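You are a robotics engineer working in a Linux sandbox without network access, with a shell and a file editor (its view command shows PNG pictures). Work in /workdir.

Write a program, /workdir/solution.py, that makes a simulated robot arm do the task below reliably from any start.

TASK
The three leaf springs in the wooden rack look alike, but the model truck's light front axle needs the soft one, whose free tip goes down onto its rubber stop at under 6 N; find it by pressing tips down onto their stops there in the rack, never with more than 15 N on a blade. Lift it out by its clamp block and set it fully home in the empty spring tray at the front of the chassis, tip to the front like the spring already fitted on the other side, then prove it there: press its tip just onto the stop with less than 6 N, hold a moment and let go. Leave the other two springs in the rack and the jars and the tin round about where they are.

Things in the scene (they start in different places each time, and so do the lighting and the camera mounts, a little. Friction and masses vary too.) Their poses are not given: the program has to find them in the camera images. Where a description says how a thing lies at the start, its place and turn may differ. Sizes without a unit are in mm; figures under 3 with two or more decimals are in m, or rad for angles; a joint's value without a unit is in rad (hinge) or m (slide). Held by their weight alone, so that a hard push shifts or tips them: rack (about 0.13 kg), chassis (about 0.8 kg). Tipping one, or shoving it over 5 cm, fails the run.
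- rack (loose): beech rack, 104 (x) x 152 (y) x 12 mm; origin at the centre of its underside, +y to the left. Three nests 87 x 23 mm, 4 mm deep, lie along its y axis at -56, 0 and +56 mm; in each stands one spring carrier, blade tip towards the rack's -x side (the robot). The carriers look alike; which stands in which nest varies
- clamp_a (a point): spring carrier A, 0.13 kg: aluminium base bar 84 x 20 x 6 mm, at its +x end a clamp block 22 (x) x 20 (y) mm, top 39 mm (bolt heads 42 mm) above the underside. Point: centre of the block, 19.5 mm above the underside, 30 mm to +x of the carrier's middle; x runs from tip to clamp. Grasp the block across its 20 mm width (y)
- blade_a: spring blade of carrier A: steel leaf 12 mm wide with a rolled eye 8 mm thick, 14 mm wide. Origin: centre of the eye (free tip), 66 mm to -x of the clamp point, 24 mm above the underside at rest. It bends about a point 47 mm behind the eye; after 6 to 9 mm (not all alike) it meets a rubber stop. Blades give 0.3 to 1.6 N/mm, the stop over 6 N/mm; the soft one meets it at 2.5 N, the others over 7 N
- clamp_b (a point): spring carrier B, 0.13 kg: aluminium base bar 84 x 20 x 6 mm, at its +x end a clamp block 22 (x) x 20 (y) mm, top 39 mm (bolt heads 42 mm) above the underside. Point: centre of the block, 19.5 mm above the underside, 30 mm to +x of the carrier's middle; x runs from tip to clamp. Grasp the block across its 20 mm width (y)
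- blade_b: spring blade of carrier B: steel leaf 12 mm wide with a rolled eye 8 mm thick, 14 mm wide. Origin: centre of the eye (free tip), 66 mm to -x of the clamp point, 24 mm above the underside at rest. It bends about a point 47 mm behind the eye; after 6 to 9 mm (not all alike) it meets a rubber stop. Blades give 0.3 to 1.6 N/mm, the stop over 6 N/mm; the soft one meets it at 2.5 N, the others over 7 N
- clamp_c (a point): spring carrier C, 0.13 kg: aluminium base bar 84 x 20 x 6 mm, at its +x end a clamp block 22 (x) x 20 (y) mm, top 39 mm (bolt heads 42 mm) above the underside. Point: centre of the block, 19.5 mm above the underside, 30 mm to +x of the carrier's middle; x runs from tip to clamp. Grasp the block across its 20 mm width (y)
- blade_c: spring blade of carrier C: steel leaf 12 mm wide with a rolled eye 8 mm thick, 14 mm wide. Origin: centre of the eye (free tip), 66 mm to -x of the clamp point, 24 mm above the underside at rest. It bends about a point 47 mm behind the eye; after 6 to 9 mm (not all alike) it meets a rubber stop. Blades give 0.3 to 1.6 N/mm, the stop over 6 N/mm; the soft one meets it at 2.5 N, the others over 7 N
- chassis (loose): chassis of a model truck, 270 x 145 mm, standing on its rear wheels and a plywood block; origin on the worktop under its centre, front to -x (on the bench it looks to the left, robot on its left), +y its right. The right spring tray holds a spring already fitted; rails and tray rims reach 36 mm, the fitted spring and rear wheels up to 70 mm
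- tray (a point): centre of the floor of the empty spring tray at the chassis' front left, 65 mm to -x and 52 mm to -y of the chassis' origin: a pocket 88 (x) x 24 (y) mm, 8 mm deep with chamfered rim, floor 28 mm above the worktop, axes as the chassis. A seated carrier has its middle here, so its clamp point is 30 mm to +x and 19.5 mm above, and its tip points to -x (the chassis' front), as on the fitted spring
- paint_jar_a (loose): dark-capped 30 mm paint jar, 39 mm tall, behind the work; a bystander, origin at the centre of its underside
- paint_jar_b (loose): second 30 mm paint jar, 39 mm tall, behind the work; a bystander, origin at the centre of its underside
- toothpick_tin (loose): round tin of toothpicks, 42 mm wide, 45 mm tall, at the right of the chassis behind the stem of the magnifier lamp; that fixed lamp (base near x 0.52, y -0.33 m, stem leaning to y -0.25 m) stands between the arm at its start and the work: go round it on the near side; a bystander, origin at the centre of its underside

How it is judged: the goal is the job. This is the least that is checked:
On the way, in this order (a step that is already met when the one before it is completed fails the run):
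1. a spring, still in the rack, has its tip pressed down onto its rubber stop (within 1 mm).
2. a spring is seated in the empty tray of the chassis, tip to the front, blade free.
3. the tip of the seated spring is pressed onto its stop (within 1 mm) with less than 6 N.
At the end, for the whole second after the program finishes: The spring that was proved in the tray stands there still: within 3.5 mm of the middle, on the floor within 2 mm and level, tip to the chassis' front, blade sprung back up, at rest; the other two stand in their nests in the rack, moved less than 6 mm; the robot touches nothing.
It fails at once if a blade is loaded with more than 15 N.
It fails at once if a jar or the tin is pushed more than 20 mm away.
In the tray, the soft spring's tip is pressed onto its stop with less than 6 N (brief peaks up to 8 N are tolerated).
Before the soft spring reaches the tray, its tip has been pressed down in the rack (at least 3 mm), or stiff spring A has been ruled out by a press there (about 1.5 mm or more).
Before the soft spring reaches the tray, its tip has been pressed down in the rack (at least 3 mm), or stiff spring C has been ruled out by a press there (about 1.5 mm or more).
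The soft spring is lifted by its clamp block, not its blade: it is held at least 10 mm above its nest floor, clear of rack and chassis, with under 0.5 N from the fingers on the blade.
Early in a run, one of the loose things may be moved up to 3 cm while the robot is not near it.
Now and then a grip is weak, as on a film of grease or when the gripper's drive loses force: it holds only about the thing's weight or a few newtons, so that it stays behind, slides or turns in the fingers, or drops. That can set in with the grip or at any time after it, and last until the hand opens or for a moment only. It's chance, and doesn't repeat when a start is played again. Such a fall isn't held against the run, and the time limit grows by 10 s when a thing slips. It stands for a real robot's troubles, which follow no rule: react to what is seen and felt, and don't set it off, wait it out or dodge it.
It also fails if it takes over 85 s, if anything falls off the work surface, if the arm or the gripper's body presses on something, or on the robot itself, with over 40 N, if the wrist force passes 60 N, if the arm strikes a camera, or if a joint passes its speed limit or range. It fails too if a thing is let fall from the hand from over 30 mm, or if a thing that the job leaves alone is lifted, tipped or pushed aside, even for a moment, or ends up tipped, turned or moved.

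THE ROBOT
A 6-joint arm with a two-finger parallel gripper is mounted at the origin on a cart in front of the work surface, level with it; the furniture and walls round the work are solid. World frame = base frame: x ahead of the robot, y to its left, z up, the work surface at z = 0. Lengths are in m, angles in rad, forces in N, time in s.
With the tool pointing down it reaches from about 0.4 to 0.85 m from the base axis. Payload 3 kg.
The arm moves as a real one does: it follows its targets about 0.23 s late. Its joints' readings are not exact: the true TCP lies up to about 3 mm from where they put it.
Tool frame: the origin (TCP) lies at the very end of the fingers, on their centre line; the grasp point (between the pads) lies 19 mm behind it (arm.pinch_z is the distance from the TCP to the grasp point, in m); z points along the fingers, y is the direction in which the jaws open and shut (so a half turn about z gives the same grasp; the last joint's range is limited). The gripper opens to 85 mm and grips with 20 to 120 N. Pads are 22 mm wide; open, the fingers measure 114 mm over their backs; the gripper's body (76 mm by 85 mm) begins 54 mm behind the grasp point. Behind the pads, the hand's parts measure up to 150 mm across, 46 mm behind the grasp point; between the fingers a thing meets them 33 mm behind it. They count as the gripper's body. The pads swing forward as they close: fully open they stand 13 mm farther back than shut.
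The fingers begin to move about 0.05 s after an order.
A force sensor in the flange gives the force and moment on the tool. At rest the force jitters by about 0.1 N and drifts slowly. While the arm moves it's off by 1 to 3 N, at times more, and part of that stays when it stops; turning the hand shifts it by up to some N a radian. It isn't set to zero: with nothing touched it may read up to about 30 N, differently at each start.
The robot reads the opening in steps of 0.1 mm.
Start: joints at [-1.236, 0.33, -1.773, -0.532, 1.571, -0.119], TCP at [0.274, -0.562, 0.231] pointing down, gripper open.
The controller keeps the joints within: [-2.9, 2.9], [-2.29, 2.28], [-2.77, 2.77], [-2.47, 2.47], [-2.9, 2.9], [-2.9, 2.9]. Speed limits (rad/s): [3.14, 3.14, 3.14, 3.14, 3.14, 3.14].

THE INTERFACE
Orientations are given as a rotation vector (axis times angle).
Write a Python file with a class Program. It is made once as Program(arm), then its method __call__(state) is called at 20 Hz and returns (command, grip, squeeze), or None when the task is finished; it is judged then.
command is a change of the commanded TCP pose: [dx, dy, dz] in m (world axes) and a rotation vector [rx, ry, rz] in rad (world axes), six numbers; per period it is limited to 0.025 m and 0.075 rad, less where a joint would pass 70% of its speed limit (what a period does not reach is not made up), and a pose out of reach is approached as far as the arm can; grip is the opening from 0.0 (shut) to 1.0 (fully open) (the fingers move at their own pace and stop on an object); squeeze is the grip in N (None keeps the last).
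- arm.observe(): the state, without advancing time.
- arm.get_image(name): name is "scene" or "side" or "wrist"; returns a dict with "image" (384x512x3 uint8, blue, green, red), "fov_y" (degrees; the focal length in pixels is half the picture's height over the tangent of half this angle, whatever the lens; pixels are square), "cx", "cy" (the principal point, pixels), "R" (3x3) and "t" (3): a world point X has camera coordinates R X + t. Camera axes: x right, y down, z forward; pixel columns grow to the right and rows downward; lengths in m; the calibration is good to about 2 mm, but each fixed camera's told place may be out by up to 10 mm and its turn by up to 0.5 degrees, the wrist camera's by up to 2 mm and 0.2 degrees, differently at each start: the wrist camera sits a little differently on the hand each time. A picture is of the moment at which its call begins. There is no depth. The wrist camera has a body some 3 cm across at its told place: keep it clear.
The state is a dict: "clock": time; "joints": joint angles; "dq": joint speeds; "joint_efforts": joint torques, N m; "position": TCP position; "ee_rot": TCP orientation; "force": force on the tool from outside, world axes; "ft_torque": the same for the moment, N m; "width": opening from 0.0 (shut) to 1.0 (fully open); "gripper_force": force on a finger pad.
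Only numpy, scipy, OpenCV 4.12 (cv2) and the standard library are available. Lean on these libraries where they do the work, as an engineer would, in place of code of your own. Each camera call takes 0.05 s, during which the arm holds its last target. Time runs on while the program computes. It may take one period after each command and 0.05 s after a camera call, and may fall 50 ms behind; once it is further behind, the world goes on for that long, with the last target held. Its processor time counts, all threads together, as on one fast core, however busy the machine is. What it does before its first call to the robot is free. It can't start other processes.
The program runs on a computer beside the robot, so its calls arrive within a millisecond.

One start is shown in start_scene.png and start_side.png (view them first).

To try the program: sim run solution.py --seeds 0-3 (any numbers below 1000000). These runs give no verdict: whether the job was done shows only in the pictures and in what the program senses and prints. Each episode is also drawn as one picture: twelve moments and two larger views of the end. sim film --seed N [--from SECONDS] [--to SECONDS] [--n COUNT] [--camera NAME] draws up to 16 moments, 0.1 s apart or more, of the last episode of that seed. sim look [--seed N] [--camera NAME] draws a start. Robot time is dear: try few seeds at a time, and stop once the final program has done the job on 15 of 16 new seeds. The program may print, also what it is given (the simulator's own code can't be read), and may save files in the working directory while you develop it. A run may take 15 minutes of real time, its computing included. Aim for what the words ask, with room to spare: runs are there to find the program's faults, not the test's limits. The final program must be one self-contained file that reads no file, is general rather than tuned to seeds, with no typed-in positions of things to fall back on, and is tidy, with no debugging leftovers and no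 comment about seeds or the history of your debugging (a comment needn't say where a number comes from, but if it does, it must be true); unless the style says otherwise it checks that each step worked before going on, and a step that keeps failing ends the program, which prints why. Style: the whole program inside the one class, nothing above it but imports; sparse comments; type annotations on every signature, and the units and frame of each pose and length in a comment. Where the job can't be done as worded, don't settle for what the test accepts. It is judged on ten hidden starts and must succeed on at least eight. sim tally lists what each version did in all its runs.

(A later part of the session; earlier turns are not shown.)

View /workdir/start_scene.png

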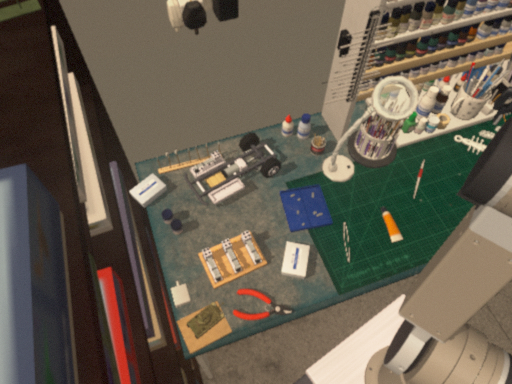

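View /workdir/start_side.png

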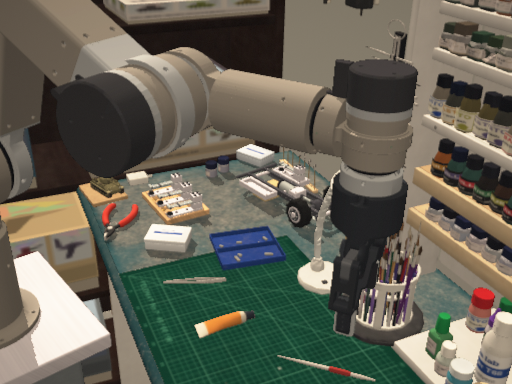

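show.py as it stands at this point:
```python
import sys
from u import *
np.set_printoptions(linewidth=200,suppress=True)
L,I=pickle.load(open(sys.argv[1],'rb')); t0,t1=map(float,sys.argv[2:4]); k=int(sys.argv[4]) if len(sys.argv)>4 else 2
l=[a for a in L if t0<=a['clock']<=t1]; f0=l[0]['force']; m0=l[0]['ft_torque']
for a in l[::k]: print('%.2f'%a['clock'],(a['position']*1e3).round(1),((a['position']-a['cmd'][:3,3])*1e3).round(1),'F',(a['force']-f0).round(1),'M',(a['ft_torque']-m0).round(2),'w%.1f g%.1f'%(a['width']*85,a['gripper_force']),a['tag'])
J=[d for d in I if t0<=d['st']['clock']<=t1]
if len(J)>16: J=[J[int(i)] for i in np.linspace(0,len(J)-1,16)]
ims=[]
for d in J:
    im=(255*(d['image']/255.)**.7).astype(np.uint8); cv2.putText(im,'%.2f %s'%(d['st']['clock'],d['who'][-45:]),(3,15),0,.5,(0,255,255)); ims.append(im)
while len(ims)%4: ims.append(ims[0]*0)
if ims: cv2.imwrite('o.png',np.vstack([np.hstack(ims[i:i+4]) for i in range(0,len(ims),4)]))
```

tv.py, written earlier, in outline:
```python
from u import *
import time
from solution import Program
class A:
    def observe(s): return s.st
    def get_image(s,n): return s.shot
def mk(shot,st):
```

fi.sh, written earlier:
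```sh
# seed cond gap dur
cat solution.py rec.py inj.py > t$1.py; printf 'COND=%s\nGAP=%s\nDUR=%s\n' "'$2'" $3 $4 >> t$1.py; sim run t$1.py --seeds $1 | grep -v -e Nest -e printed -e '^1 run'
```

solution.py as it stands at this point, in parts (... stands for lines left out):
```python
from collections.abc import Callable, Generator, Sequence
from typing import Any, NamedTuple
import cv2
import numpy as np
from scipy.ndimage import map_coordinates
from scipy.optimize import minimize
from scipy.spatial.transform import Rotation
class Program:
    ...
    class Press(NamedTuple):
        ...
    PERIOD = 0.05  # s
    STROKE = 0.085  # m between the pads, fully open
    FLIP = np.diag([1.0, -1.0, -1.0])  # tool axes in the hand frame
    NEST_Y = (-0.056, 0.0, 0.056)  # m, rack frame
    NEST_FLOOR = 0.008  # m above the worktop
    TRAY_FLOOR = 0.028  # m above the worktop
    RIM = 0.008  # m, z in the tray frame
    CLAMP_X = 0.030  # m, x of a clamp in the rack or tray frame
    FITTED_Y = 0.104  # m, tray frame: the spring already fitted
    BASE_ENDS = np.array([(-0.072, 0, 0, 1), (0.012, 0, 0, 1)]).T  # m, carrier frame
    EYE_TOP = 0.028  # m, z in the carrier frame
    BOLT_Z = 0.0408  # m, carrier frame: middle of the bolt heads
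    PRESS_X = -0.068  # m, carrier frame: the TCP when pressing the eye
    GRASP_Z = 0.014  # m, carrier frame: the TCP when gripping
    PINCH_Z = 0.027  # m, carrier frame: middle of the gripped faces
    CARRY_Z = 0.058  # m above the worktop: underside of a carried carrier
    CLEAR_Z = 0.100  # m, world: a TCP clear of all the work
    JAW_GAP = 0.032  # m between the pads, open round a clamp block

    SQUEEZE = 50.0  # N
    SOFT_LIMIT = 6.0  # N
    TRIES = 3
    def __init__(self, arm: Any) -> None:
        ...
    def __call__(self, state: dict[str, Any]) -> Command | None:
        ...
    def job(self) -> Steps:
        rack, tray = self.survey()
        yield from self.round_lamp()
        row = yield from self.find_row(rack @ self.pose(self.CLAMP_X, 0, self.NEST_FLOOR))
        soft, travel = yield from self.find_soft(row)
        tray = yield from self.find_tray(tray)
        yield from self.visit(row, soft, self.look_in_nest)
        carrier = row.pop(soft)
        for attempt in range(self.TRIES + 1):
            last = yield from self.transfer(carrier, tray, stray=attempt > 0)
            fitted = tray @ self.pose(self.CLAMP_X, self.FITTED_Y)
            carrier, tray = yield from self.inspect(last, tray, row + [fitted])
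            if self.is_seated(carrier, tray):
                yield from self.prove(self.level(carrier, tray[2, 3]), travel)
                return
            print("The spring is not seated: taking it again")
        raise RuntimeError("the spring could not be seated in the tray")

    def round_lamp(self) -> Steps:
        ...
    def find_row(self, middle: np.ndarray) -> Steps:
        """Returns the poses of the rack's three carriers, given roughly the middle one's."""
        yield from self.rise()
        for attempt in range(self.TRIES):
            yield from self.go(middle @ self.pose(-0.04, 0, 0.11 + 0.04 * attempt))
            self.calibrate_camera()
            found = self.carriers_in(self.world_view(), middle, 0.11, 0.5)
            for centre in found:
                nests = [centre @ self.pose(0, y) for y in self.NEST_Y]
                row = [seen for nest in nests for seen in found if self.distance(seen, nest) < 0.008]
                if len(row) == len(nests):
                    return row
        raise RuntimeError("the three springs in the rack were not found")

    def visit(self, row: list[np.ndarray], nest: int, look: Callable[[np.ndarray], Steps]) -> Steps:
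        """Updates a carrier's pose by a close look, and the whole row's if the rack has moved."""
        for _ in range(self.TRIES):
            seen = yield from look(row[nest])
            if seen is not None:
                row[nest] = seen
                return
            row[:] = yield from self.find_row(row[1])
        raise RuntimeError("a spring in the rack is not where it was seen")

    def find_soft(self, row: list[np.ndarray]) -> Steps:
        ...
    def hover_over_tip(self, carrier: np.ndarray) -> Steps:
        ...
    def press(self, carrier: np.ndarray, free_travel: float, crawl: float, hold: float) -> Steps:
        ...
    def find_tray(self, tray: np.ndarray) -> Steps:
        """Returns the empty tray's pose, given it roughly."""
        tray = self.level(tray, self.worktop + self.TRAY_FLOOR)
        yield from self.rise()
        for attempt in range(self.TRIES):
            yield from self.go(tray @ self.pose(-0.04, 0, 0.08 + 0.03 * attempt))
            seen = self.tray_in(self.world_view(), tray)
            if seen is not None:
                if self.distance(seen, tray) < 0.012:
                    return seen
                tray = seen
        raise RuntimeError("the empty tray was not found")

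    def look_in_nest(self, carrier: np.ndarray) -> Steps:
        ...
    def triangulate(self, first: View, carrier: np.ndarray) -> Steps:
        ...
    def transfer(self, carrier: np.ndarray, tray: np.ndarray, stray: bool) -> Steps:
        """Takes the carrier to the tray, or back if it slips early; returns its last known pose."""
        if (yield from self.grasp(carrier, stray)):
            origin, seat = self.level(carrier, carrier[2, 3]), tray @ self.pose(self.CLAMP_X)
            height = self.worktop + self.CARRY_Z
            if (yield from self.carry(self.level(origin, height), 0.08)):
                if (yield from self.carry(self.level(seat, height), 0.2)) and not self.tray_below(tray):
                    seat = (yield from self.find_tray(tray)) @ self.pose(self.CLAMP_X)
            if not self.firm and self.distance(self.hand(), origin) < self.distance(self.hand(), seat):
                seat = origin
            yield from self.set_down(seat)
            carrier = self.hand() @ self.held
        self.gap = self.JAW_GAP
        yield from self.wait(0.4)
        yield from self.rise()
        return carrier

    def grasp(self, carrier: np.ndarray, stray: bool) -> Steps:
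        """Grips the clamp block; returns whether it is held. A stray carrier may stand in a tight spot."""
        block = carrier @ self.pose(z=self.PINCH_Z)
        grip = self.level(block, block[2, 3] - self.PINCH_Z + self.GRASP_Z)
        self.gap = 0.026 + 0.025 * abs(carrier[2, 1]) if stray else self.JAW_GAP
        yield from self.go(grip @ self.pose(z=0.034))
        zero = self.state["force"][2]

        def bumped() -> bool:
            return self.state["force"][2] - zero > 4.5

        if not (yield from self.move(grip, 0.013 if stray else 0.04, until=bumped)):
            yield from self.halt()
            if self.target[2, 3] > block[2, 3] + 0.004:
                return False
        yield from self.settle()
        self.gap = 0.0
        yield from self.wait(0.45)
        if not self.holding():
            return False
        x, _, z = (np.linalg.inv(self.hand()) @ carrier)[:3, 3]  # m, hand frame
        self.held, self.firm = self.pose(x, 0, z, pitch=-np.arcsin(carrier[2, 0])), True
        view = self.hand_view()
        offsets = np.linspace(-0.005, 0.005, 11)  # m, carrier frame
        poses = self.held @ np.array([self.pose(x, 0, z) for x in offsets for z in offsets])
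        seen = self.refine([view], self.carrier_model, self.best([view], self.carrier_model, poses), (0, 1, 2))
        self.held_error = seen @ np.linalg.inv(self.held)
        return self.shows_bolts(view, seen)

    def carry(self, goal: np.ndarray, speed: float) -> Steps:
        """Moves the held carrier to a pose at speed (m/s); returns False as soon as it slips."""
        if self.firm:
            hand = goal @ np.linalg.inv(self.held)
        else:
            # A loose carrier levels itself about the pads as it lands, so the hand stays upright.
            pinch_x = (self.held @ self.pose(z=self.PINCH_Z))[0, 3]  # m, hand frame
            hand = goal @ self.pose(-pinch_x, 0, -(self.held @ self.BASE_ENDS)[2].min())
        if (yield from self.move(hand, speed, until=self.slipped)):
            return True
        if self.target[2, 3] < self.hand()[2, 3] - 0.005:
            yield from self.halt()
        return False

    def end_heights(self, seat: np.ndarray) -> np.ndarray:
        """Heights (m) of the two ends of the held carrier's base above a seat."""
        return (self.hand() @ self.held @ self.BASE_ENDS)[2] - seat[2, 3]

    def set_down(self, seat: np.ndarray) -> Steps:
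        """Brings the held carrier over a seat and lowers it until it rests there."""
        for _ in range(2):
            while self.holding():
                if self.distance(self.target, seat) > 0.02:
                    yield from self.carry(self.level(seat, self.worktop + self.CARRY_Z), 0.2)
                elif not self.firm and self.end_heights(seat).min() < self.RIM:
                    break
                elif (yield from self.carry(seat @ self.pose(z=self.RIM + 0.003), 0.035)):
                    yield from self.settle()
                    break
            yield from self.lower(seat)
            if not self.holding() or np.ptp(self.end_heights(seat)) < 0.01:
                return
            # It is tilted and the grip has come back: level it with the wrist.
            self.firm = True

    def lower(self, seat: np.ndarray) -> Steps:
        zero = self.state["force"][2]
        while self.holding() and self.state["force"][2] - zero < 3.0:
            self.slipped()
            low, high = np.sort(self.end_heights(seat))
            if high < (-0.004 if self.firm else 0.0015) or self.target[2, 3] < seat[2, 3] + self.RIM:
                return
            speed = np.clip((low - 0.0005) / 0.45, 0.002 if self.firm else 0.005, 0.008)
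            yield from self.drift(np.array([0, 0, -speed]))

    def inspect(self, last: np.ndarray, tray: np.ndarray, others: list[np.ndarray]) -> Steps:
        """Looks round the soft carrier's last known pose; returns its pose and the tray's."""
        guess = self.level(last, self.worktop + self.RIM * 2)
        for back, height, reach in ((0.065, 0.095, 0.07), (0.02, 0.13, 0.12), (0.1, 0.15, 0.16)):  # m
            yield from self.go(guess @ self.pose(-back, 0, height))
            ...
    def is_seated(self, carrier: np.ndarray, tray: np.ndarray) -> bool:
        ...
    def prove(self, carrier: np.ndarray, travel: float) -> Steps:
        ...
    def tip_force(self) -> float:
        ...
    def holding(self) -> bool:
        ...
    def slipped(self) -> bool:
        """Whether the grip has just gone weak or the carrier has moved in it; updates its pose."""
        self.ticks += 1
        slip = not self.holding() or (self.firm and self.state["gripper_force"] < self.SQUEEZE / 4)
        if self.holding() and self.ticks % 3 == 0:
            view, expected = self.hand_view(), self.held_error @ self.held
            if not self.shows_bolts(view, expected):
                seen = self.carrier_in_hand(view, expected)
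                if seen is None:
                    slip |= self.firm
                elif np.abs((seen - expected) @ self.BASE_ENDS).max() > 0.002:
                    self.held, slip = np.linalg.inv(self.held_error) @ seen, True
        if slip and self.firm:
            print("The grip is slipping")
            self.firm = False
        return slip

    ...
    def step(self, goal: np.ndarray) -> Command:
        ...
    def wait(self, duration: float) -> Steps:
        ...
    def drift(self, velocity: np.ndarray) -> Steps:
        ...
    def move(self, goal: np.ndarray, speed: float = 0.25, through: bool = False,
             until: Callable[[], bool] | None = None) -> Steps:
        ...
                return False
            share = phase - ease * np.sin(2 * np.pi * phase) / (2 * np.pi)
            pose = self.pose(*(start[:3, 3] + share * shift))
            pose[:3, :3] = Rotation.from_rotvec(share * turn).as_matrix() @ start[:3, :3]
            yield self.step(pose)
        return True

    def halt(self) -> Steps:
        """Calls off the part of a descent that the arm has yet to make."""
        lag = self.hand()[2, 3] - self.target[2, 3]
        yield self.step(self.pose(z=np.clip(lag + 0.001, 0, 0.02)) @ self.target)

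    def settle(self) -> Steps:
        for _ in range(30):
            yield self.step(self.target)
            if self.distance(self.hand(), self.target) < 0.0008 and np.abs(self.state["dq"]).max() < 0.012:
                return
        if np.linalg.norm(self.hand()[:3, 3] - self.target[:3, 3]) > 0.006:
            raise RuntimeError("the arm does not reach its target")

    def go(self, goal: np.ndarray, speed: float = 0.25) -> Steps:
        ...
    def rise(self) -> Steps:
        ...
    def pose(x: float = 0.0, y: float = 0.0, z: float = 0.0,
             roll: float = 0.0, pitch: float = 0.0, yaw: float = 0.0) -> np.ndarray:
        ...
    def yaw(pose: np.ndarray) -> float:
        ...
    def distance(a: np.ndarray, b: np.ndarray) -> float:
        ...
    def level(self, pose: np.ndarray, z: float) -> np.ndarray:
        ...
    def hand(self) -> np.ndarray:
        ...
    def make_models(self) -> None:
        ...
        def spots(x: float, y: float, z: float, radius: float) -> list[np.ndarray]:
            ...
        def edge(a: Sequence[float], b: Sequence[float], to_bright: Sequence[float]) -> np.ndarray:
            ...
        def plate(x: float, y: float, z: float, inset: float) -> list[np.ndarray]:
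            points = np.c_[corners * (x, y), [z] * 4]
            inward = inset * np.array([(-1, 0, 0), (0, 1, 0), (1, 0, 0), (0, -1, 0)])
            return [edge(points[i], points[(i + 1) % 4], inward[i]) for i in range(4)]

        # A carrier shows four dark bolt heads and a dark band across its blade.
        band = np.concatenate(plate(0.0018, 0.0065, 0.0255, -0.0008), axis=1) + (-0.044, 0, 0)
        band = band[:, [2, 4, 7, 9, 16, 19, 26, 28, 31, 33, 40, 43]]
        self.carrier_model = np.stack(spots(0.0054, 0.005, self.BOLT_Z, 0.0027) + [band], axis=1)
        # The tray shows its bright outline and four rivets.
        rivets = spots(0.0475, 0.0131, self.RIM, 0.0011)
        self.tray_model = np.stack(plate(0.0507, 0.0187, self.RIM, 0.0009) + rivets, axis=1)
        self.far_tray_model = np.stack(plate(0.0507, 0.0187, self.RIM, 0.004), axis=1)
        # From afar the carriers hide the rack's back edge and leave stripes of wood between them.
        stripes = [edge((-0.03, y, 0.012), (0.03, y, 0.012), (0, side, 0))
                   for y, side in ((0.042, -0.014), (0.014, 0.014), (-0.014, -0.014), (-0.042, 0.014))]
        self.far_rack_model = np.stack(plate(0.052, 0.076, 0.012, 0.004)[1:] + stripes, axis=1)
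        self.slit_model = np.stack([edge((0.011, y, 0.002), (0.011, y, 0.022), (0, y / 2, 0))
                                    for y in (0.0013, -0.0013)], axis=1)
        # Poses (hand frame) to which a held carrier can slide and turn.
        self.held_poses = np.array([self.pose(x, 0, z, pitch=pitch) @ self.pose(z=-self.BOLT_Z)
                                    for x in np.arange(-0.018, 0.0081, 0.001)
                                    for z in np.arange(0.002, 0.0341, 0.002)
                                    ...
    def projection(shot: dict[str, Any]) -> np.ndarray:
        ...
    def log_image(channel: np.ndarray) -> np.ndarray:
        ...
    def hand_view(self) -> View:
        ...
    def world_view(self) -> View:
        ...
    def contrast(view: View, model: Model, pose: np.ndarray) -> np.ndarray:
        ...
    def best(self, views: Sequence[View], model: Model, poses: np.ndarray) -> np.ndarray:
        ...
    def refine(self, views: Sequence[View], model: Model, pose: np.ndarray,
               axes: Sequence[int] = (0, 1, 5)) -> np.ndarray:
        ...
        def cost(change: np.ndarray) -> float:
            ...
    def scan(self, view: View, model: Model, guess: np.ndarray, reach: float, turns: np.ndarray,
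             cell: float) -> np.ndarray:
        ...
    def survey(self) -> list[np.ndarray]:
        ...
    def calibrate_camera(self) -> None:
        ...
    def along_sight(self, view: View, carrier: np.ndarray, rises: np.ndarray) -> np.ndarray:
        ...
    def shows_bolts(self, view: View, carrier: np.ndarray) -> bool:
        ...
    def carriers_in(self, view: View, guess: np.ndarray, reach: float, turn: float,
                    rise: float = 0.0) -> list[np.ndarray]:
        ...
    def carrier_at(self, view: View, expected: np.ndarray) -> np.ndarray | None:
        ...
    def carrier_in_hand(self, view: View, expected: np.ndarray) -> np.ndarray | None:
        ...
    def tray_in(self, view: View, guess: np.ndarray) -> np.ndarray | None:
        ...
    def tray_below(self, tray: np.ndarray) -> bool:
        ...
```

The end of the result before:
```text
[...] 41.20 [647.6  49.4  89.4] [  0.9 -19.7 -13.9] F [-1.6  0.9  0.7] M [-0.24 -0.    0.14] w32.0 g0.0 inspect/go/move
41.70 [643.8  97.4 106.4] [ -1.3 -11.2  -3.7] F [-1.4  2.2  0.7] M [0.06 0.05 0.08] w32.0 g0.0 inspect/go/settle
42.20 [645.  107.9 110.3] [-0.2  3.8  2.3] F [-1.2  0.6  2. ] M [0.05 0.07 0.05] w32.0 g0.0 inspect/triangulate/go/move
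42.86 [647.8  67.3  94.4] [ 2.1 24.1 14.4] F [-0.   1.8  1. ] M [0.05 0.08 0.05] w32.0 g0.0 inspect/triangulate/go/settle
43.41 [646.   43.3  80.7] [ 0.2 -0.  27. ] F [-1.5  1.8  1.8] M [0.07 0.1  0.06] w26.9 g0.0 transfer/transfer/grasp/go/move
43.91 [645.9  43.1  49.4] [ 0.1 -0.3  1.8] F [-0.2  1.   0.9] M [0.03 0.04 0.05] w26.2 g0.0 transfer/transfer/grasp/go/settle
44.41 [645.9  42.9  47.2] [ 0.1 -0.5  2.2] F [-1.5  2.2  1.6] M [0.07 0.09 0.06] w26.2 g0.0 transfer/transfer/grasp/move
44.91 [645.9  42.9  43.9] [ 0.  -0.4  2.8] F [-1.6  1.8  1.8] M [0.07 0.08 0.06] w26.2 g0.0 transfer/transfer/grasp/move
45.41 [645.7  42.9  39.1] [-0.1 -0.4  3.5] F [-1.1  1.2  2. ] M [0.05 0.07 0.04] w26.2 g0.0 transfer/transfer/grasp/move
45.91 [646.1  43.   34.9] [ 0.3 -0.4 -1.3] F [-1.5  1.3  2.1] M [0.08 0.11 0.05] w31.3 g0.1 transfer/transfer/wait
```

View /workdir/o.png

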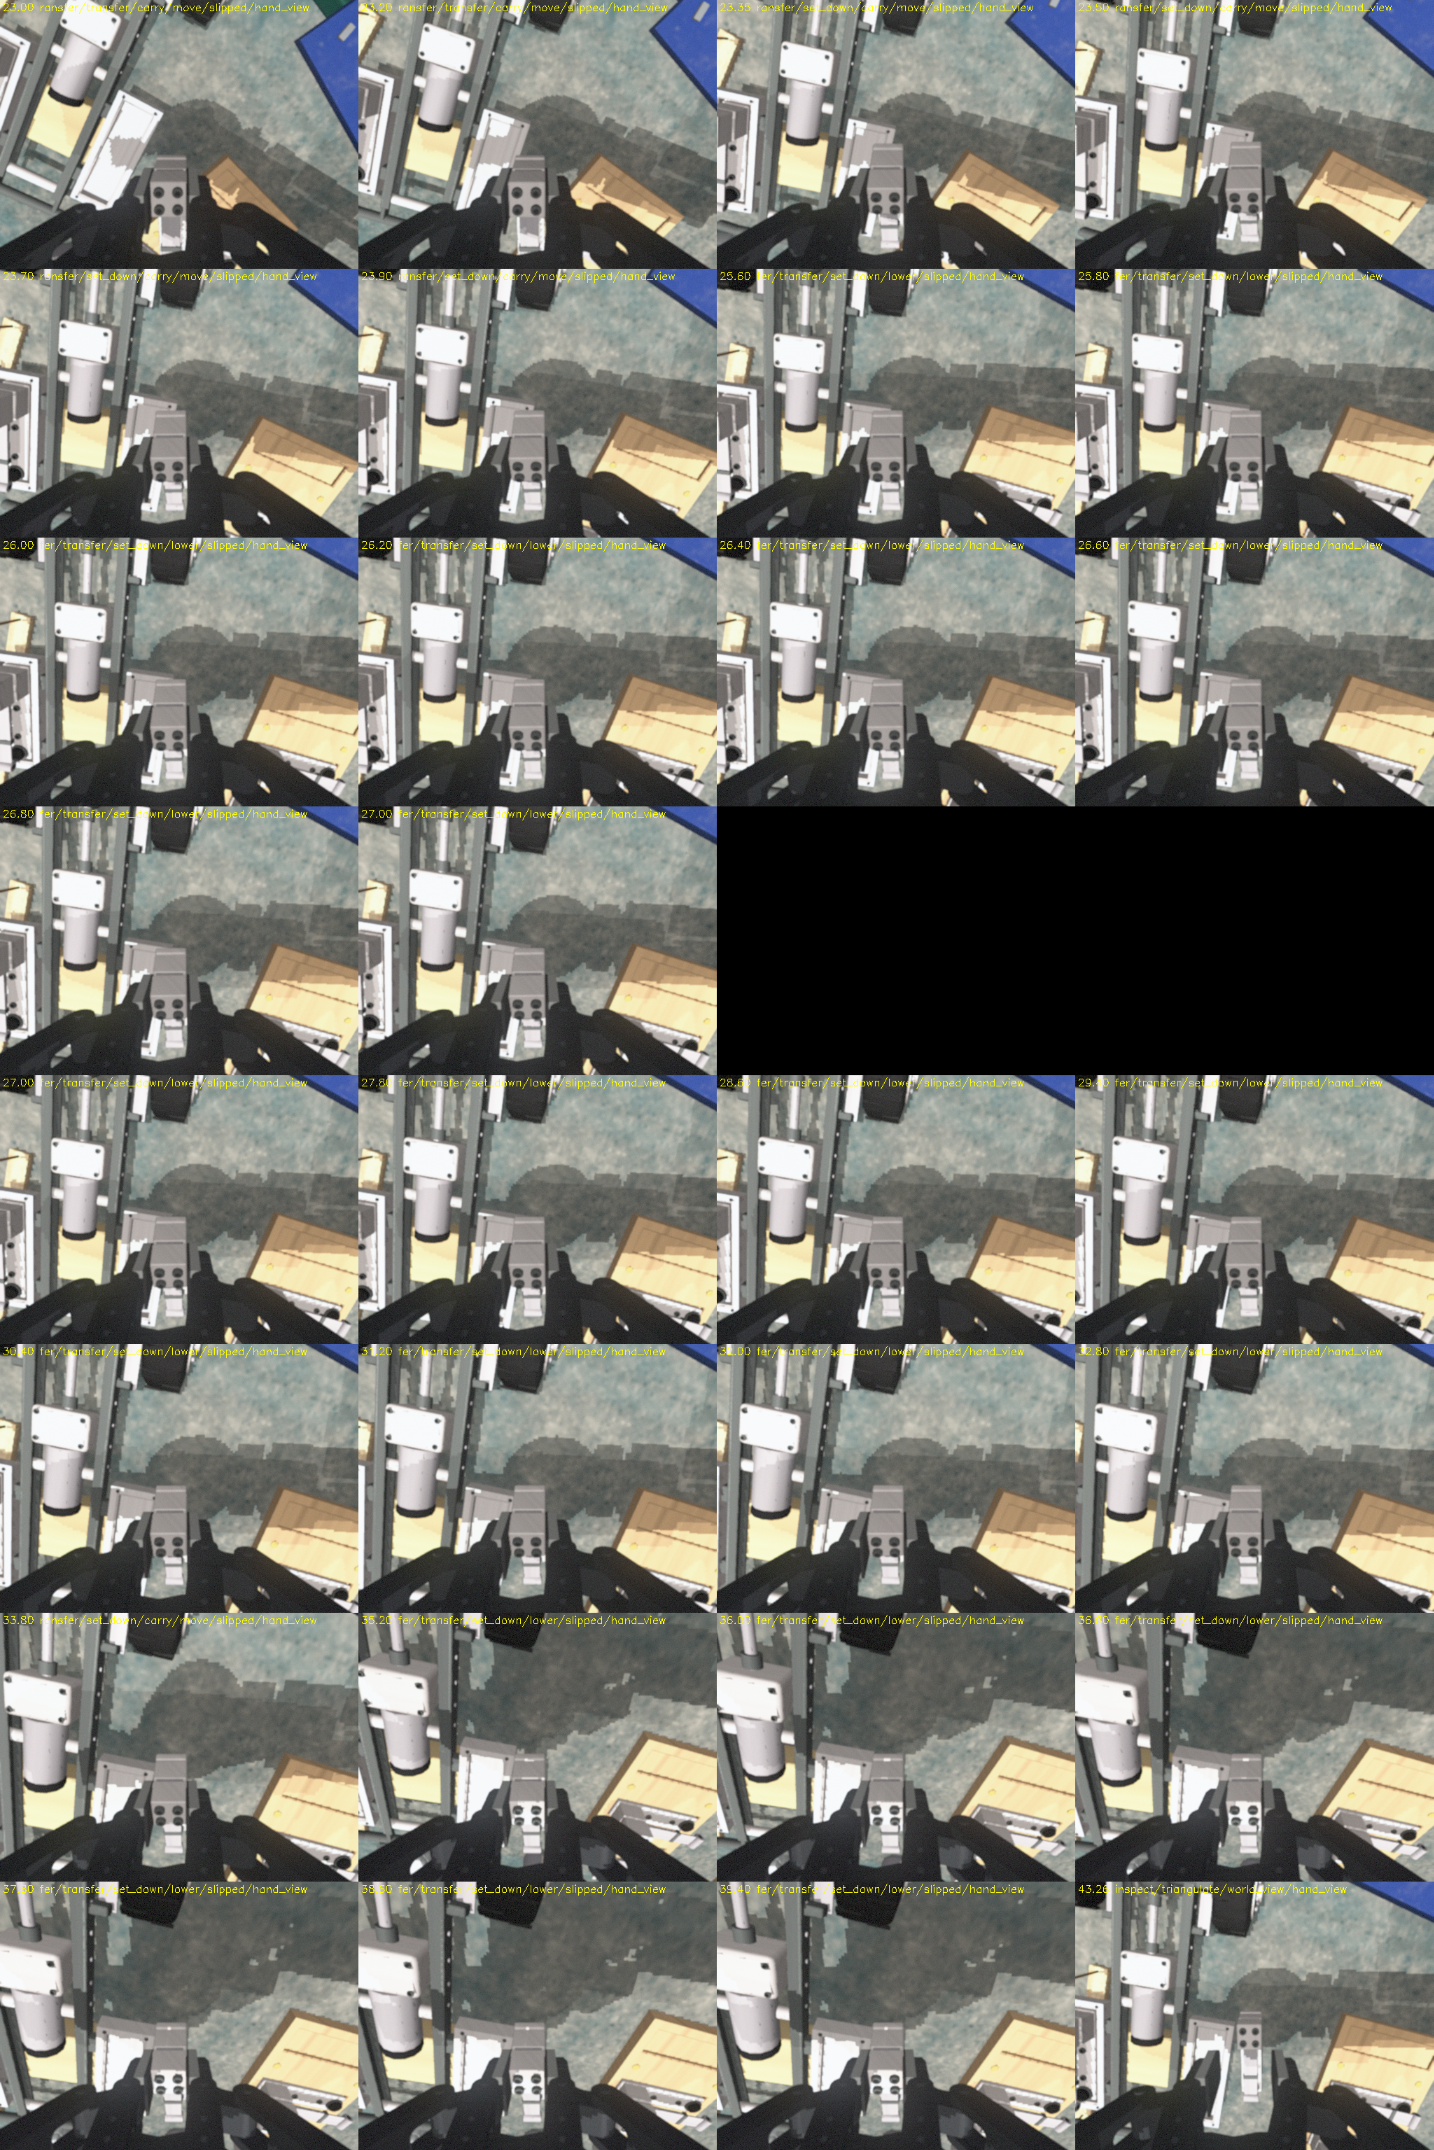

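```bash
cd /workdir; python3 - <<'E'
s=open('solution.py').read()
def rep(a,b):
    global s
    assert s.count(a)==1,(s.count(a),a); s=s.replace(a,b)
def between(a,b,new):
    global s
    i=s.index(a); j=s.index(b,i); s=s[:i]+new+s[j:]
rep("CARRY_Z = 0.058","CARRY_Z = 0.065")
between("            height = self.worktop + self.CARRY_Z\n","            carrier = self.hand() @ self.held",'''            lifted = yield from self.carry(self.raised(origin), 0.09)
            if lifted:
                yield from self.carry(self.raised(seat), 0.2)
            if not self.firm and self.distance(self.hand(), origin) < self.distance(self.hand(), seat):
                seat = origin
                if lifted:
                    yield from self.bring_over(seat)
            else:
                yield from self.bring_over(seat)
                if self.holding() and not self.tray_below(tray):
                    tray = yield from self.find_tray(tray)
                    seat = tray @ self.pose(self.CLAMP_X)
                    yield from self.bring_over(seat)
            yield from self.set_down(seat)
''')
rep('''if it slips early; returns its last known pose."""''','''if it slips early; returns both last known poses."""''')
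rep('''        yield from self.rise()
        return carrier

''','''        yield from self.rise()
        return carrier, tray

''')
rep("last = yield from self.transfer(","last, tray = yield from self.transfer(")
rep('''            if self.target[2, 3] > block[2, 3] + 0.004:
''','''            if self.hand()[2, 3] > (carrier @ self.pose(z=self.BLOCK_TOP))[2, 3] - 0.0015:
''')
rep("    BOLT_Z =","    BLOCK_TOP = 0.039  # m, z in the carrier frame\n    BOLT_Z =")
rep('''        if self.target[2, 3] < self.hand()[2, 3] - 0.005:
            yield from self.halt()
        return False
''','''        yield from self.halt()
        return False

    def raised(self, pose: np.ndarray) -> np.ndarray:
        return self.level(pose, self.worktop + self.CARRY_Z)

    def bring_over(self, seat: np.ndarray) -> Steps:
        """Carries on to above a seat, first lifting a carrier that has sagged in the fingers."""
        while self.holding():
            if self.end_heights(self.raised(seat)).min() < -0.012:
                here = self.raised(self.hand() @ self.held @ self.pose(z=self.PINCH_Z))
                if (yield from self.carry(here, 0.08)):
                    yield from self.settle()
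            elif (yield from self.carry(self.raised(seat), 0.2)):
                return
''')
rep('''        """Brings the held carrier over a seat and lowers it until it rests there."""''','''        """Lowers the held carrier into the seat below it until it rests there."""''')
between("                if self.distance(self.target, seat) > 0.02:","                    yield from self.settle()\n                    break",'''                if not self.firm and self.end_heights(seat).min() < self.RIM:
                    break
                if (yield from self.carry(seat @ self.pose(z=self.RIM + 0.003), 0.035)):
''')
rep("0.002 if self.firm else 0.005","0.002 if self.firm else 0.007")
between("    def halt(self)","    def settle(self)",'''    def halt(self) -> Steps:
        """Calls off the part of a move that the arm has yet to make."""
        lag = self.hand()[:3, 3] - self.target[:3, 3]  # m, world frame
        count = int(np.linalg.norm(lag) / 0.02) + 1
        for _ in range(count):
            yield self.step(self.pose(*(lag / count)) @ self.target)

''')
rep("np.arange(0.002, 0.0341, 0.002)","np.arange(0.0, 0.0341, 0.002)")
open('solution.py','w').write(s)
E
bash fi.sh 6 'prog>.6' 20.5 .5; bash fi.sh 4 'prog>.6' 19.88 9;  bash fi.sh 12 'prog>.25' 19.9 .35
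```

```text
seed 6: ran (48.5 s, 0.1 s of it while the program computed)
  peaks (forces smoothed over 0.04 s; joint_speed as a share of its limit): {'wrist_N': 25.97, 'joint_speed': 0.44}
    FAULT at 23.55 [588.  83.  82.]
    The grip is slipping
    seat [ 26.4 -36.4 -27. ] [-0.   0.4 14.7]
    The spring is not seated: taking it again
    seat [0.  1.5 0.9] [-0.3  0.5  0.1]
    Proved: stop met at 2.4 N, held at 3.9 N
    round_lamp@0.0 find_row@1.2 find_soft@3.2 find_tray@11.0 visit@14.6 transfer@17.9 inspect@24.9 transfer@27.1 inspect@36.7 prove@38.7 @47.1
    /workdir/d/r_25322615853.pkl herr 1.5 worktop -1.1 shift 0.7 peak rack 3.7 tray 3.9
seed 6 drawn, picture: /workdir/pics/film_36_6.png
seed 4: ran (27.75 s)
  peaks (forces smoothed over 0.04 s; joint_speed as a share of its limit): {'wrist_N': 3.85, 'joint_speed': 0.41}
    FAULT at 23.0 [606.  50.  83.]
    The grip is slipping
    tray_below false
    Stopped: the empty tray was not found
    round_lamp@0.0 find_row@1.2 find_soft@3.4 find_tray@10.9 visit@14.4 transfer@17.5 @26.4
    /workdir/d/r_25360177929.pkl herr -1.4 worktop -1.0 shift 1.4 peak rack 3.6 tray 0.0
seed 4 drawn, picture: /workdir/pics/film_37_4.png
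seed 12: ran (54.55 s, 0.5 s of it while the program computed)
  peaks (forces smoothed over 0.04 s; joint_speed as a share of its limit): {'wrist_N': 4.19, 'joint_speed': 0.38}
    FAULT at 23.05 [561.  77.  83.]
    The grip is slipping
    seat [-17.9 -62.  -18.6] [ 0.7 12.6 12.4]
    The spring is not seated: taking it again
    seat [0.4 0.  0.5] [-0.1  0.5 -0.4]
    Proved: stop met at 2.4 N, held at 3.9 N
    round_lamp@0.0 find_row@1.2 find_soft@3.5 find_tray@11.2 visit@14.7 transfer@17.9 inspect@24.2 transfer@29.0 inspect@42.3 prove@44.5 @53.1
    /workdir/d/r_25427165867.pkl herr 1.3 worktop -0.9 shift 1.6 peak rack 3.8 tray 3.9
seed 12 drawn, picture: /workdir/pics/film_38_12.png
```

```bash
cd /workdir; python3 show.py d/r_25360177929.pkl 22.8 27 4 | cut -c1-150; python3 -c "
import cv2,numpy as np; cv2.imwrite('o.png',cv2.resize(cv2.imread('o.png'),None,fx=.8,fy=.8))"
```

View /workdir/o.png

View /workdir/pics/film_38_12.png

```text
22.80 [591.   52.1  82.9] [-24.4   3.5   4.3] F [0. 0. 0.] M [0. 0. 0.] w18.9 g49.8 transfer/transfer/carry/move
23.10 [613.8  48.8  83.1] [-17.9   2.6   4.4] F [ 0.7  0.8 -0.8] M [ 0.02 -0.02 -0.  ] w18.9 g49.8 transfer/transfer/carry/move
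23.35 [622.2  47.4  83.1] [-14.3   2.    2.8] F [ 0.9  0.8 -0.6] M [0.01 0.01 0.03] w19.9 g0.8 transfer/transfer/bring_over/carry/move
23.65 [636.4  45.6  84.4] [-11.3   1.7  -4.9] F [-2.1  1.1 -0.9] M [0.13 0.53 0.08] w19.9 g6.3 transfer/transfer/find_tray/rise/move
23.85 [644.1  44.3  86.2] [ -3.  -12.6 -15.1] F [-1.2  2.  -1.6] M [0.18 0.44 0.07] w19.9 g6.0 transfer/transfer/find_tray/go/move
24.05 [646.6  48.7  96.4] [  1.2 -52.1  -9.3] F [ 0.2 -0.2 -0.7] M [-0.12  0.26  0.08] w19.9 g5.6 transfer/transfer/find_tray/go/move
24.25 [646.4  84.2 103.7] [  1.6 -29.7  -3.3] F [ 1.2  1.5 -1.3] M [0.05 0.01 0.05] w19.9 g4.4 transfer/transfer/find_tray/go/settle
24.45 [645.2 108.  106.7] [ 0.4 -5.9 -0.3] F [ 0.4  1.6 -1.5] M [0.05 0.02 0.03] w19.9 g4.4 transfer/transfer/find_tray/go/settle
24.65 [644.9 112.6 107.4] [ 0.1 -1.3  0.3] F [ 1.   1.4 -0.6] M [ 0.03 -0.    0.03] w19.9 g4.4 transfer/transfer/find_tray/go/settle
24.90 [645.1 113.4 107.7] [-16.1  -3.7 -14.3] F [ 0.3  1.3 -1.6] M [0.01 0.04 0.04] w19.9 g4.4 transfer/transfer/find_tray/go/move
25.10 [656.5 115.8 118.6] [-21.   -4.6 -18.4] F [ 0.3 -0.  -1.1] M [-0.01  0.04  0.05] w19.9 g4.4 transfer/transfer/find_tray/go/settle
25.30 [673.3 119.  136.7] [-4.2 -1.4 -0.3] F [ 0.4  1.4 -1.4] M [0.01 0.01 0.07] w19.9 g4.4 transfer/transfer/find_tray/go/settle
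25.50 [677.2 119.9 139.9] [-0.3 -0.5  2.8] F [ 0.3  1.1 -1.5] M [0.03 0.01 0.04] w19.9 g4.4 transfer/transfer/find_tray/go/settle
25.75 [677.6 120.1 138.2] [  0.1  -0.3 -13.8] F [ 0.8  1.5 -0.6] M [ 0.05 -0.01  0.06] w19.9 g4.4 transfer/transfer/find_tray/go/move
25.95 [676.2 120.  141.8] [ -1.3  -0.4 -25.2] F [ 0.4  1.1 -1.8] M [0.03 0.02 0.04] w19.9 g4.4 transfer/transfer/find_tray/go/settle
26.15 [677.5 120.1 161.2] [ 0.1 -0.3 -5.8] F [ 0.8  2.1 -0.6] M [0.04 0.02 0.04] w19.9 g4.4 transfer/transfer/find_tray/go/settle
26.35 [677.4 120.1 166.1] [-0.  -0.3 -1. ] F [ 0.   2.1 -1.9] M [0.04 0.03 0.07] w19.9 g4.4 transfer/transfer/find_tray/go/settle
```

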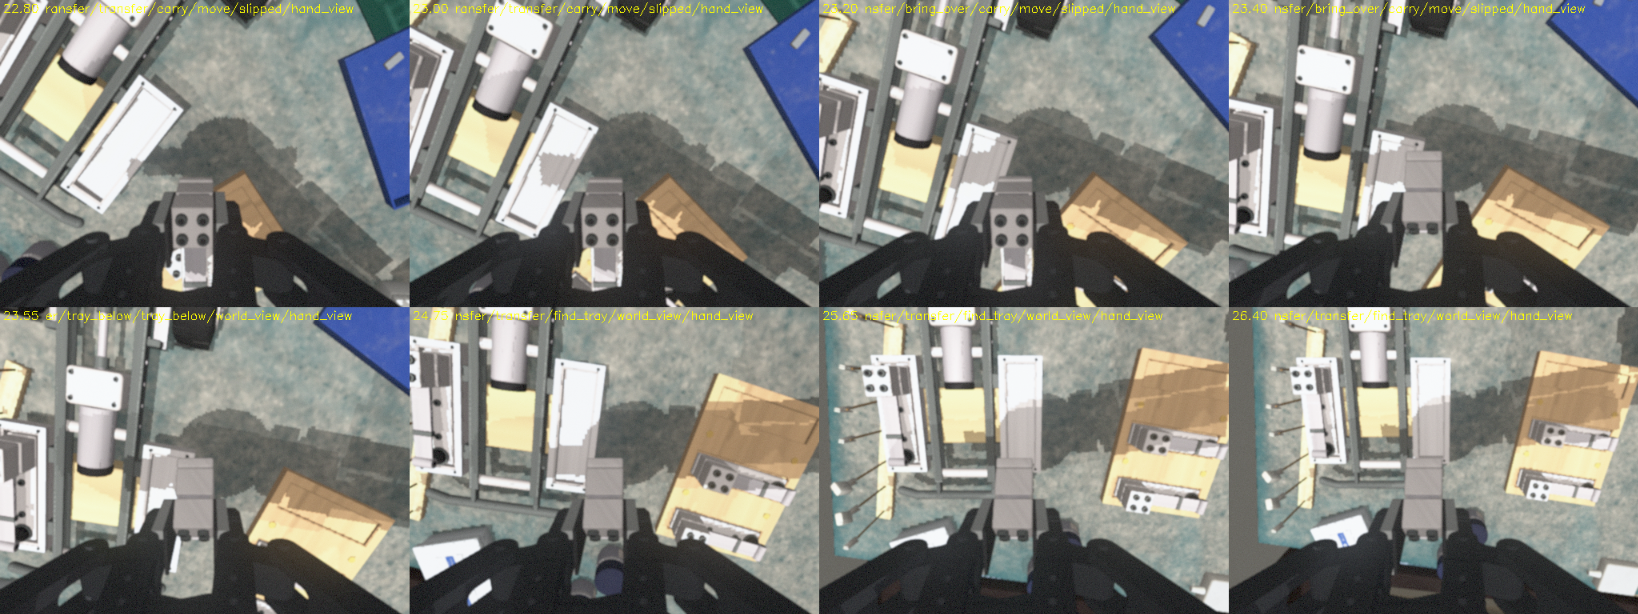

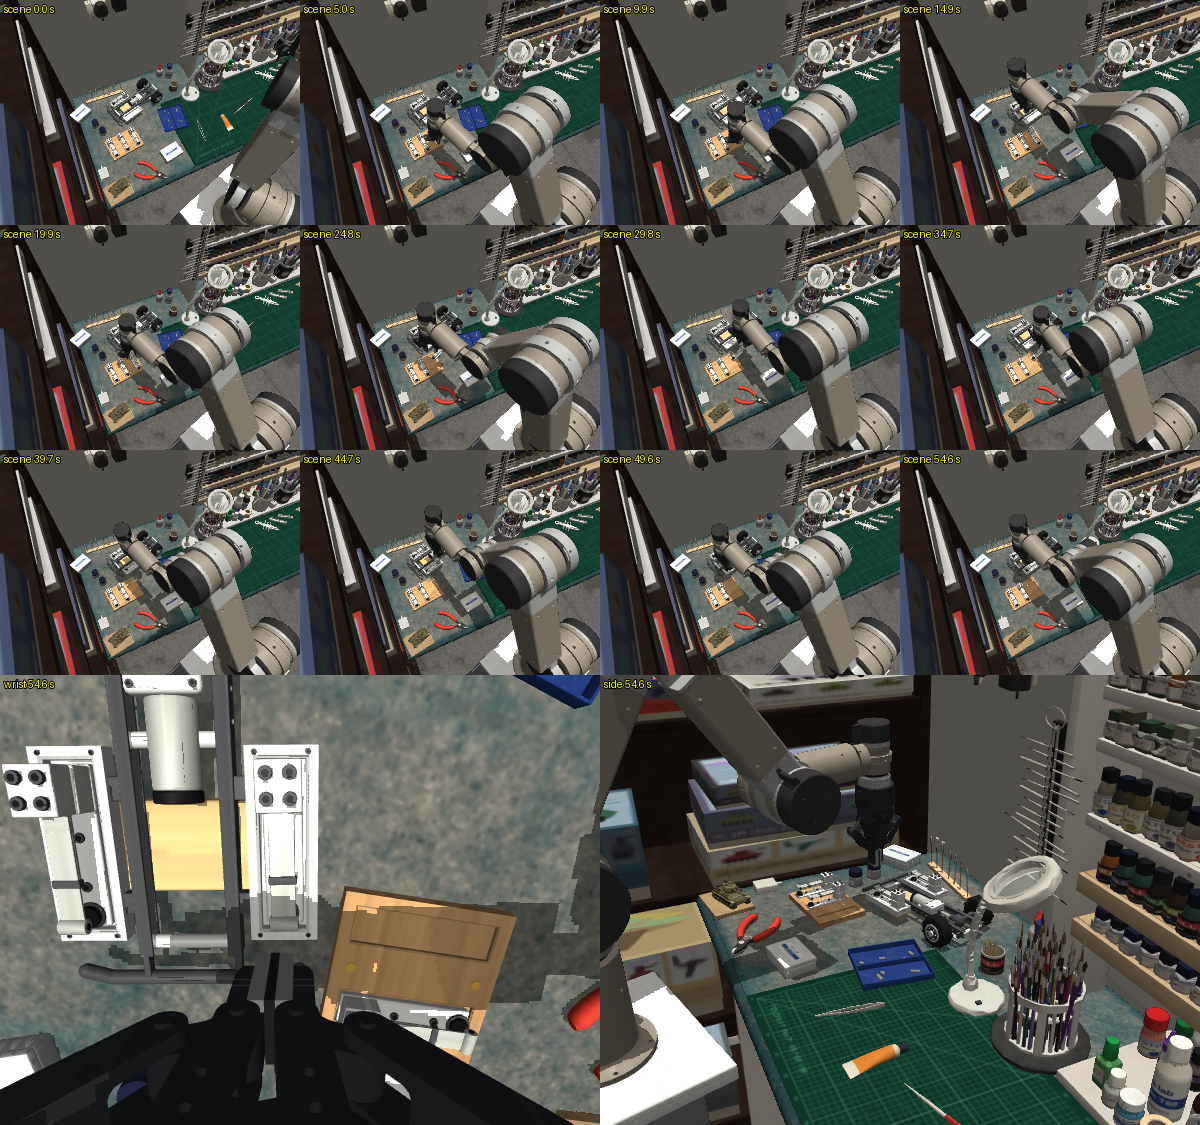

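```bash
cd /workdir; python3 - <<'E'
from tv import *
L,I=pickle.load(open('d/r_25360177929.pkl','rb')); d=I[-2]; P=mk(d,d['st']); P.camera_shift=d['shift']; v=P.hand_view()
im=cv2.resize((255*(d['image'][170:330,190:300]/255.)**.6).astype(np.uint8),None,fx=5,fy=5); T=[]
for th in (.75,.87,1.):
    h=P.pose(0,0,.027-.014-.001,pitch=-th)@P.pose(z=-.027); t=im.copy()
    for p in [(.012,y,0) for y in(-.01,.01)]+[(.011,y,.039) for y in(-.01,.01)]+[(.0054,y,.042) for y in(-.005,.005)]:
        q=v[1]@h@np.r_[p,1]; cv2.circle(t,tuple(int(k) for k in (q[:2]/q[2]-(190,170)+.5)*5),4,(0,0,255),-1)
    T.append(t)
cv2.imwrite('o.png',np.hstack(T))
E
```

View /workdir/o.png

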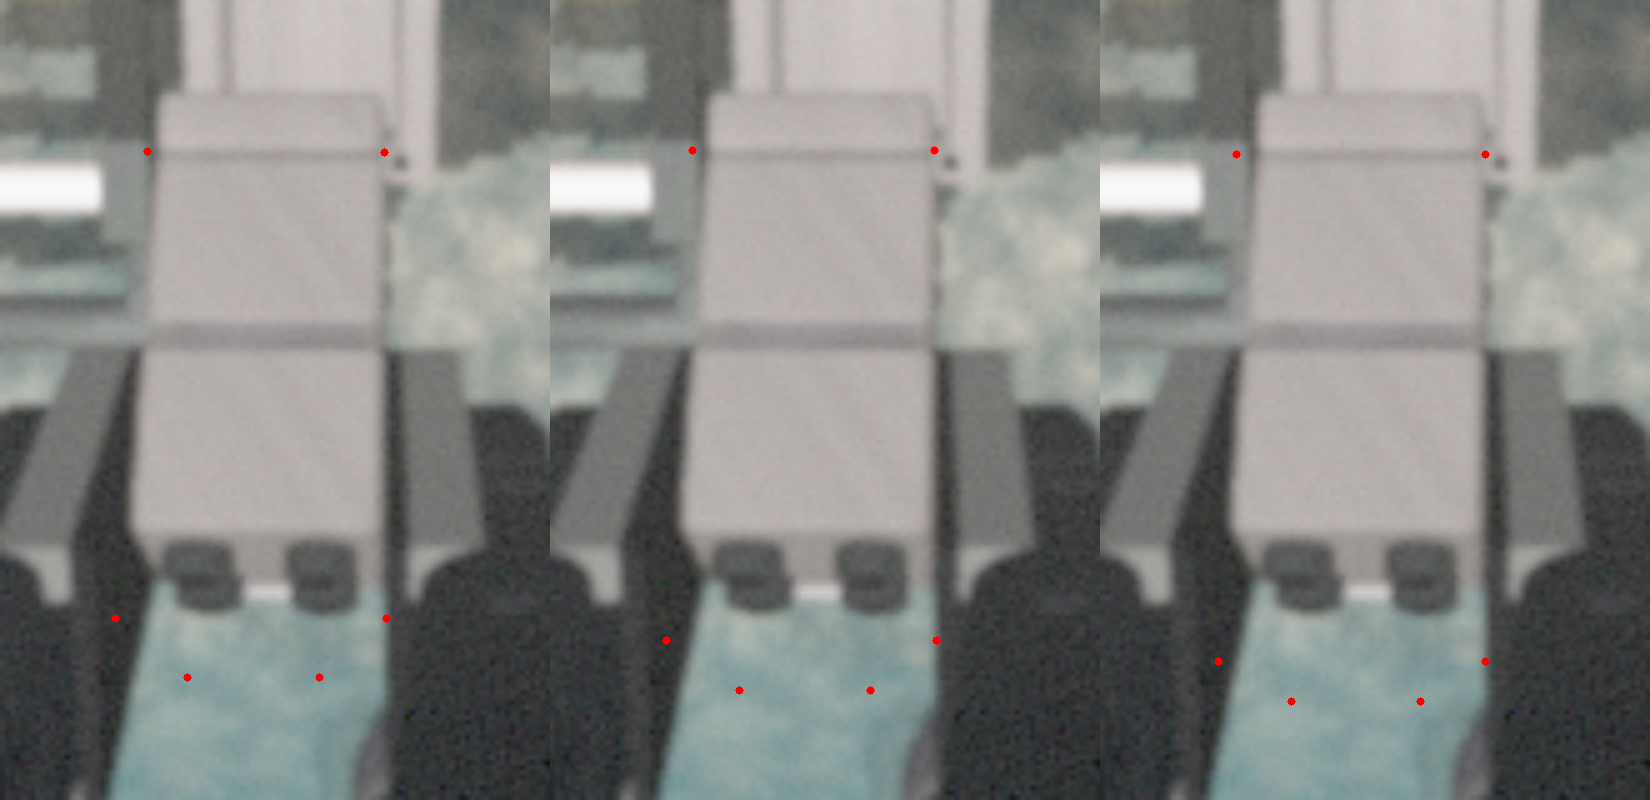

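```bash
cd /workdir; python3 - <<'E'
s=open('solution.py').read()
def rep(a,b):
    global s
    assert s.count(a)==1,(s.count(a),a); s=s.replace(a,b)
def between(a,b,new):
    global s
    i=s.index(a); j=s.index(b,i); s=s[:i]+new+s[j:]
between("    def carry(","    def raised(",'''    def hand_for(self, goal: np.ndarray) -> np.ndarray:
        """The hand pose that puts the held carrier at a level pose, or a loose one's tip just inside it."""
        if self.firm:
            return goal @ np.linalg.inv(self.held)
        ends = self.held @ self.BASE_ENDS  # m, hand frame
        return goal @ self.pose(self.BASE_ENDS[0, 0] - ends[0, 0] + 0.012 * self.sag(), 0, -ends[2].min())

    def sag(self) -> float:
        """How far (rad) the held carrier has turned tip down in the fingers."""
        return float(np.arcsin(self.held[2, 0]))

    def carry(self, goal: np.ndarray, speed: float) -> Steps:
        """Moves the held carrier to a pose at speed (m/s); returns False as soon as it slips."""
        if (yield from self.move(self.hand_for(goal), speed, until=self.slipped)):
            return True
        yield from self.halt()
        return False

''')
between("            if self.end_heights(self.raised(seat)).min() < -0.012:","            elif (yield from self.carry(self.raised(seat)",'''            short = -self.end_heights(self.raised(seat)).min()  # m below the carrying height
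            if short > 0.012:
                yield from self.move(self.pose(z=short) @ self.target, 0.08)
                yield from self.wait(0.25)
''')
between("    def set_down(","    def lower(",'''    def set_down(self, seat: np.ndarray) -> Steps:
        """Lowers the held carrier into the seat below it until it rests there."""
        while self.holding() and (self.firm or self.end_heights(seat).min() > self.RIM):
            if (yield from self.carry(seat @ self.pose(z=self.RIM + 0.003), 0.035)):
                yield from self.settle()
                break
        if self.holding() and not self.firm and self.sag() > 0.08:
            yield from self.lay_flat(seat)
        yield from self.lower(seat)

    def lay_flat(self, seat: np.ndarray) -> Steps:
        """Stands a sagging carrier's tip in the seat and swings the clamp end down about it."""
        zero = self.state["force"][2]

        def resisted() -> bool:
            if self.state["force"][2] - zero > 3.5:
                self.gap = self.HINGE_GAP
            return self.state["force"][2] - zero > 15 or not self.holding()

        pinch = self.pose(z=self.PINCH_Z)
        going = yield from self.move(self.hand_for(seat), 0.015, until=resisted)
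        while going and self.sag() > 0.04:
            self.held = self.held @ pinch @ self.pose(pitch=0.04) @ np.linalg.inv(pinch)
            going = yield from self.move(self.hand_for(seat), 0.02, through=True, until=resisted)
        yield from self.wait(0.3) if going else self.halt()

''')
rep("    SQUEEZE =","XX    SQUEEZE =")
rep("\nXX","    HINGE_GAP = 0.0198  # m between the pads: so light a grip that the block turns in it\n\n")
rep('''                if seen is None:
                    slip |= self.firm
                elif np.abs((seen - expected) @ self.BASE_ENDS).max() > 0.002:
                    self.held, slip = np.linalg.inv(self.held_error) @ seen, True
''','''                if seen is not None:
                    if np.abs((seen - expected) @ self.BASE_ENDS).max() > 0.002:
                        self.held, slip = np.linalg.inv(self.held_error) @ seen, True
                elif self.sag() < 0.7:
                    # With its bolts out of sight, it hangs from the top of the block.
                    self.held, slip = self.pose(pitch=-0.82) @ self.pose(z=-self.PINCH_Z), True
''')
rep('''        for attempt in range(self.TRIES):
            yield from self.go(tray @ self.pose(-0.04, 0, 0.08 + 0.03 * attempt))
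''','''        aside, height = (-0.035, 0.11) if self.holding() else (0.0, 0.08)  # m, tray frame
        for attempt in range(self.TRIES):
            yield from self.go(tray @ self.pose(-0.04, aside, height + 0.02 * attempt))
''')
rep("if self.distance(seen, tray) < 0.012:","if self.distance(seen, tray) < 0.015:")
open('solution.py','w').write(s)
E
bash fi.sh 4 'prog>.6' 19.88 20;  bash fi.sh 14 'prog>.5' 19.88 .3
```

```text
seed 4: ran (45.78 s, 0.33 s of it while the program computed)
  peaks (forces smoothed over 0.04 s; joint_speed as a share of its limit): {'wrist_N': 27.05, 'joint_speed': 0.41}
    FAULT at 22.95 [606.  49.  83.]
    The grip is slipping
    tray_below false
    seat [1.9 0.4 1. ] [0.2 0.5 0.3]
    Proved: stop met at 2.4 N, held at 3.9 N
    round_lamp@0.0 find_row@1.2 find_soft@3.4 find_tray@10.9 visit@14.3 transfer@17.4 inspect@33.2 prove@35.5 @44.4
    /workdir/d/r_25609384082.pkl herr -1.6 worktop -1.0 shift 1.4 peak rack 3.6 tray 3.9
seed 4 drawn, picture: /workdir/pics/film_39_4.png
seed 14: ran (29.29 s, 0.14 s of it while the program computed)
  peaks (forces smoothed over 0.04 s; joint_speed as a share of its limit): {'wrist_N': 3.76, 'joint_speed': 0.41}
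    FAULT at 23.55 [600.  24.  83.]
    The grip is slipping
    Stopped: the soft spring is not to be seen standing upright where it left the hand
    round_lamp@0.0 find_row@1.2 find_soft@3.3 find_tray@10.9 visit@14.7 transfer@18.0 inspect@24.9 @27.8
    /workdir/d/r_25638288574.pkl herr 0.3 worktop -1.0 shift 0.7 peak rack 3.7 tray 0.0
seed 14 drawn, picture: /workdir/pics/film_40_14.png
```

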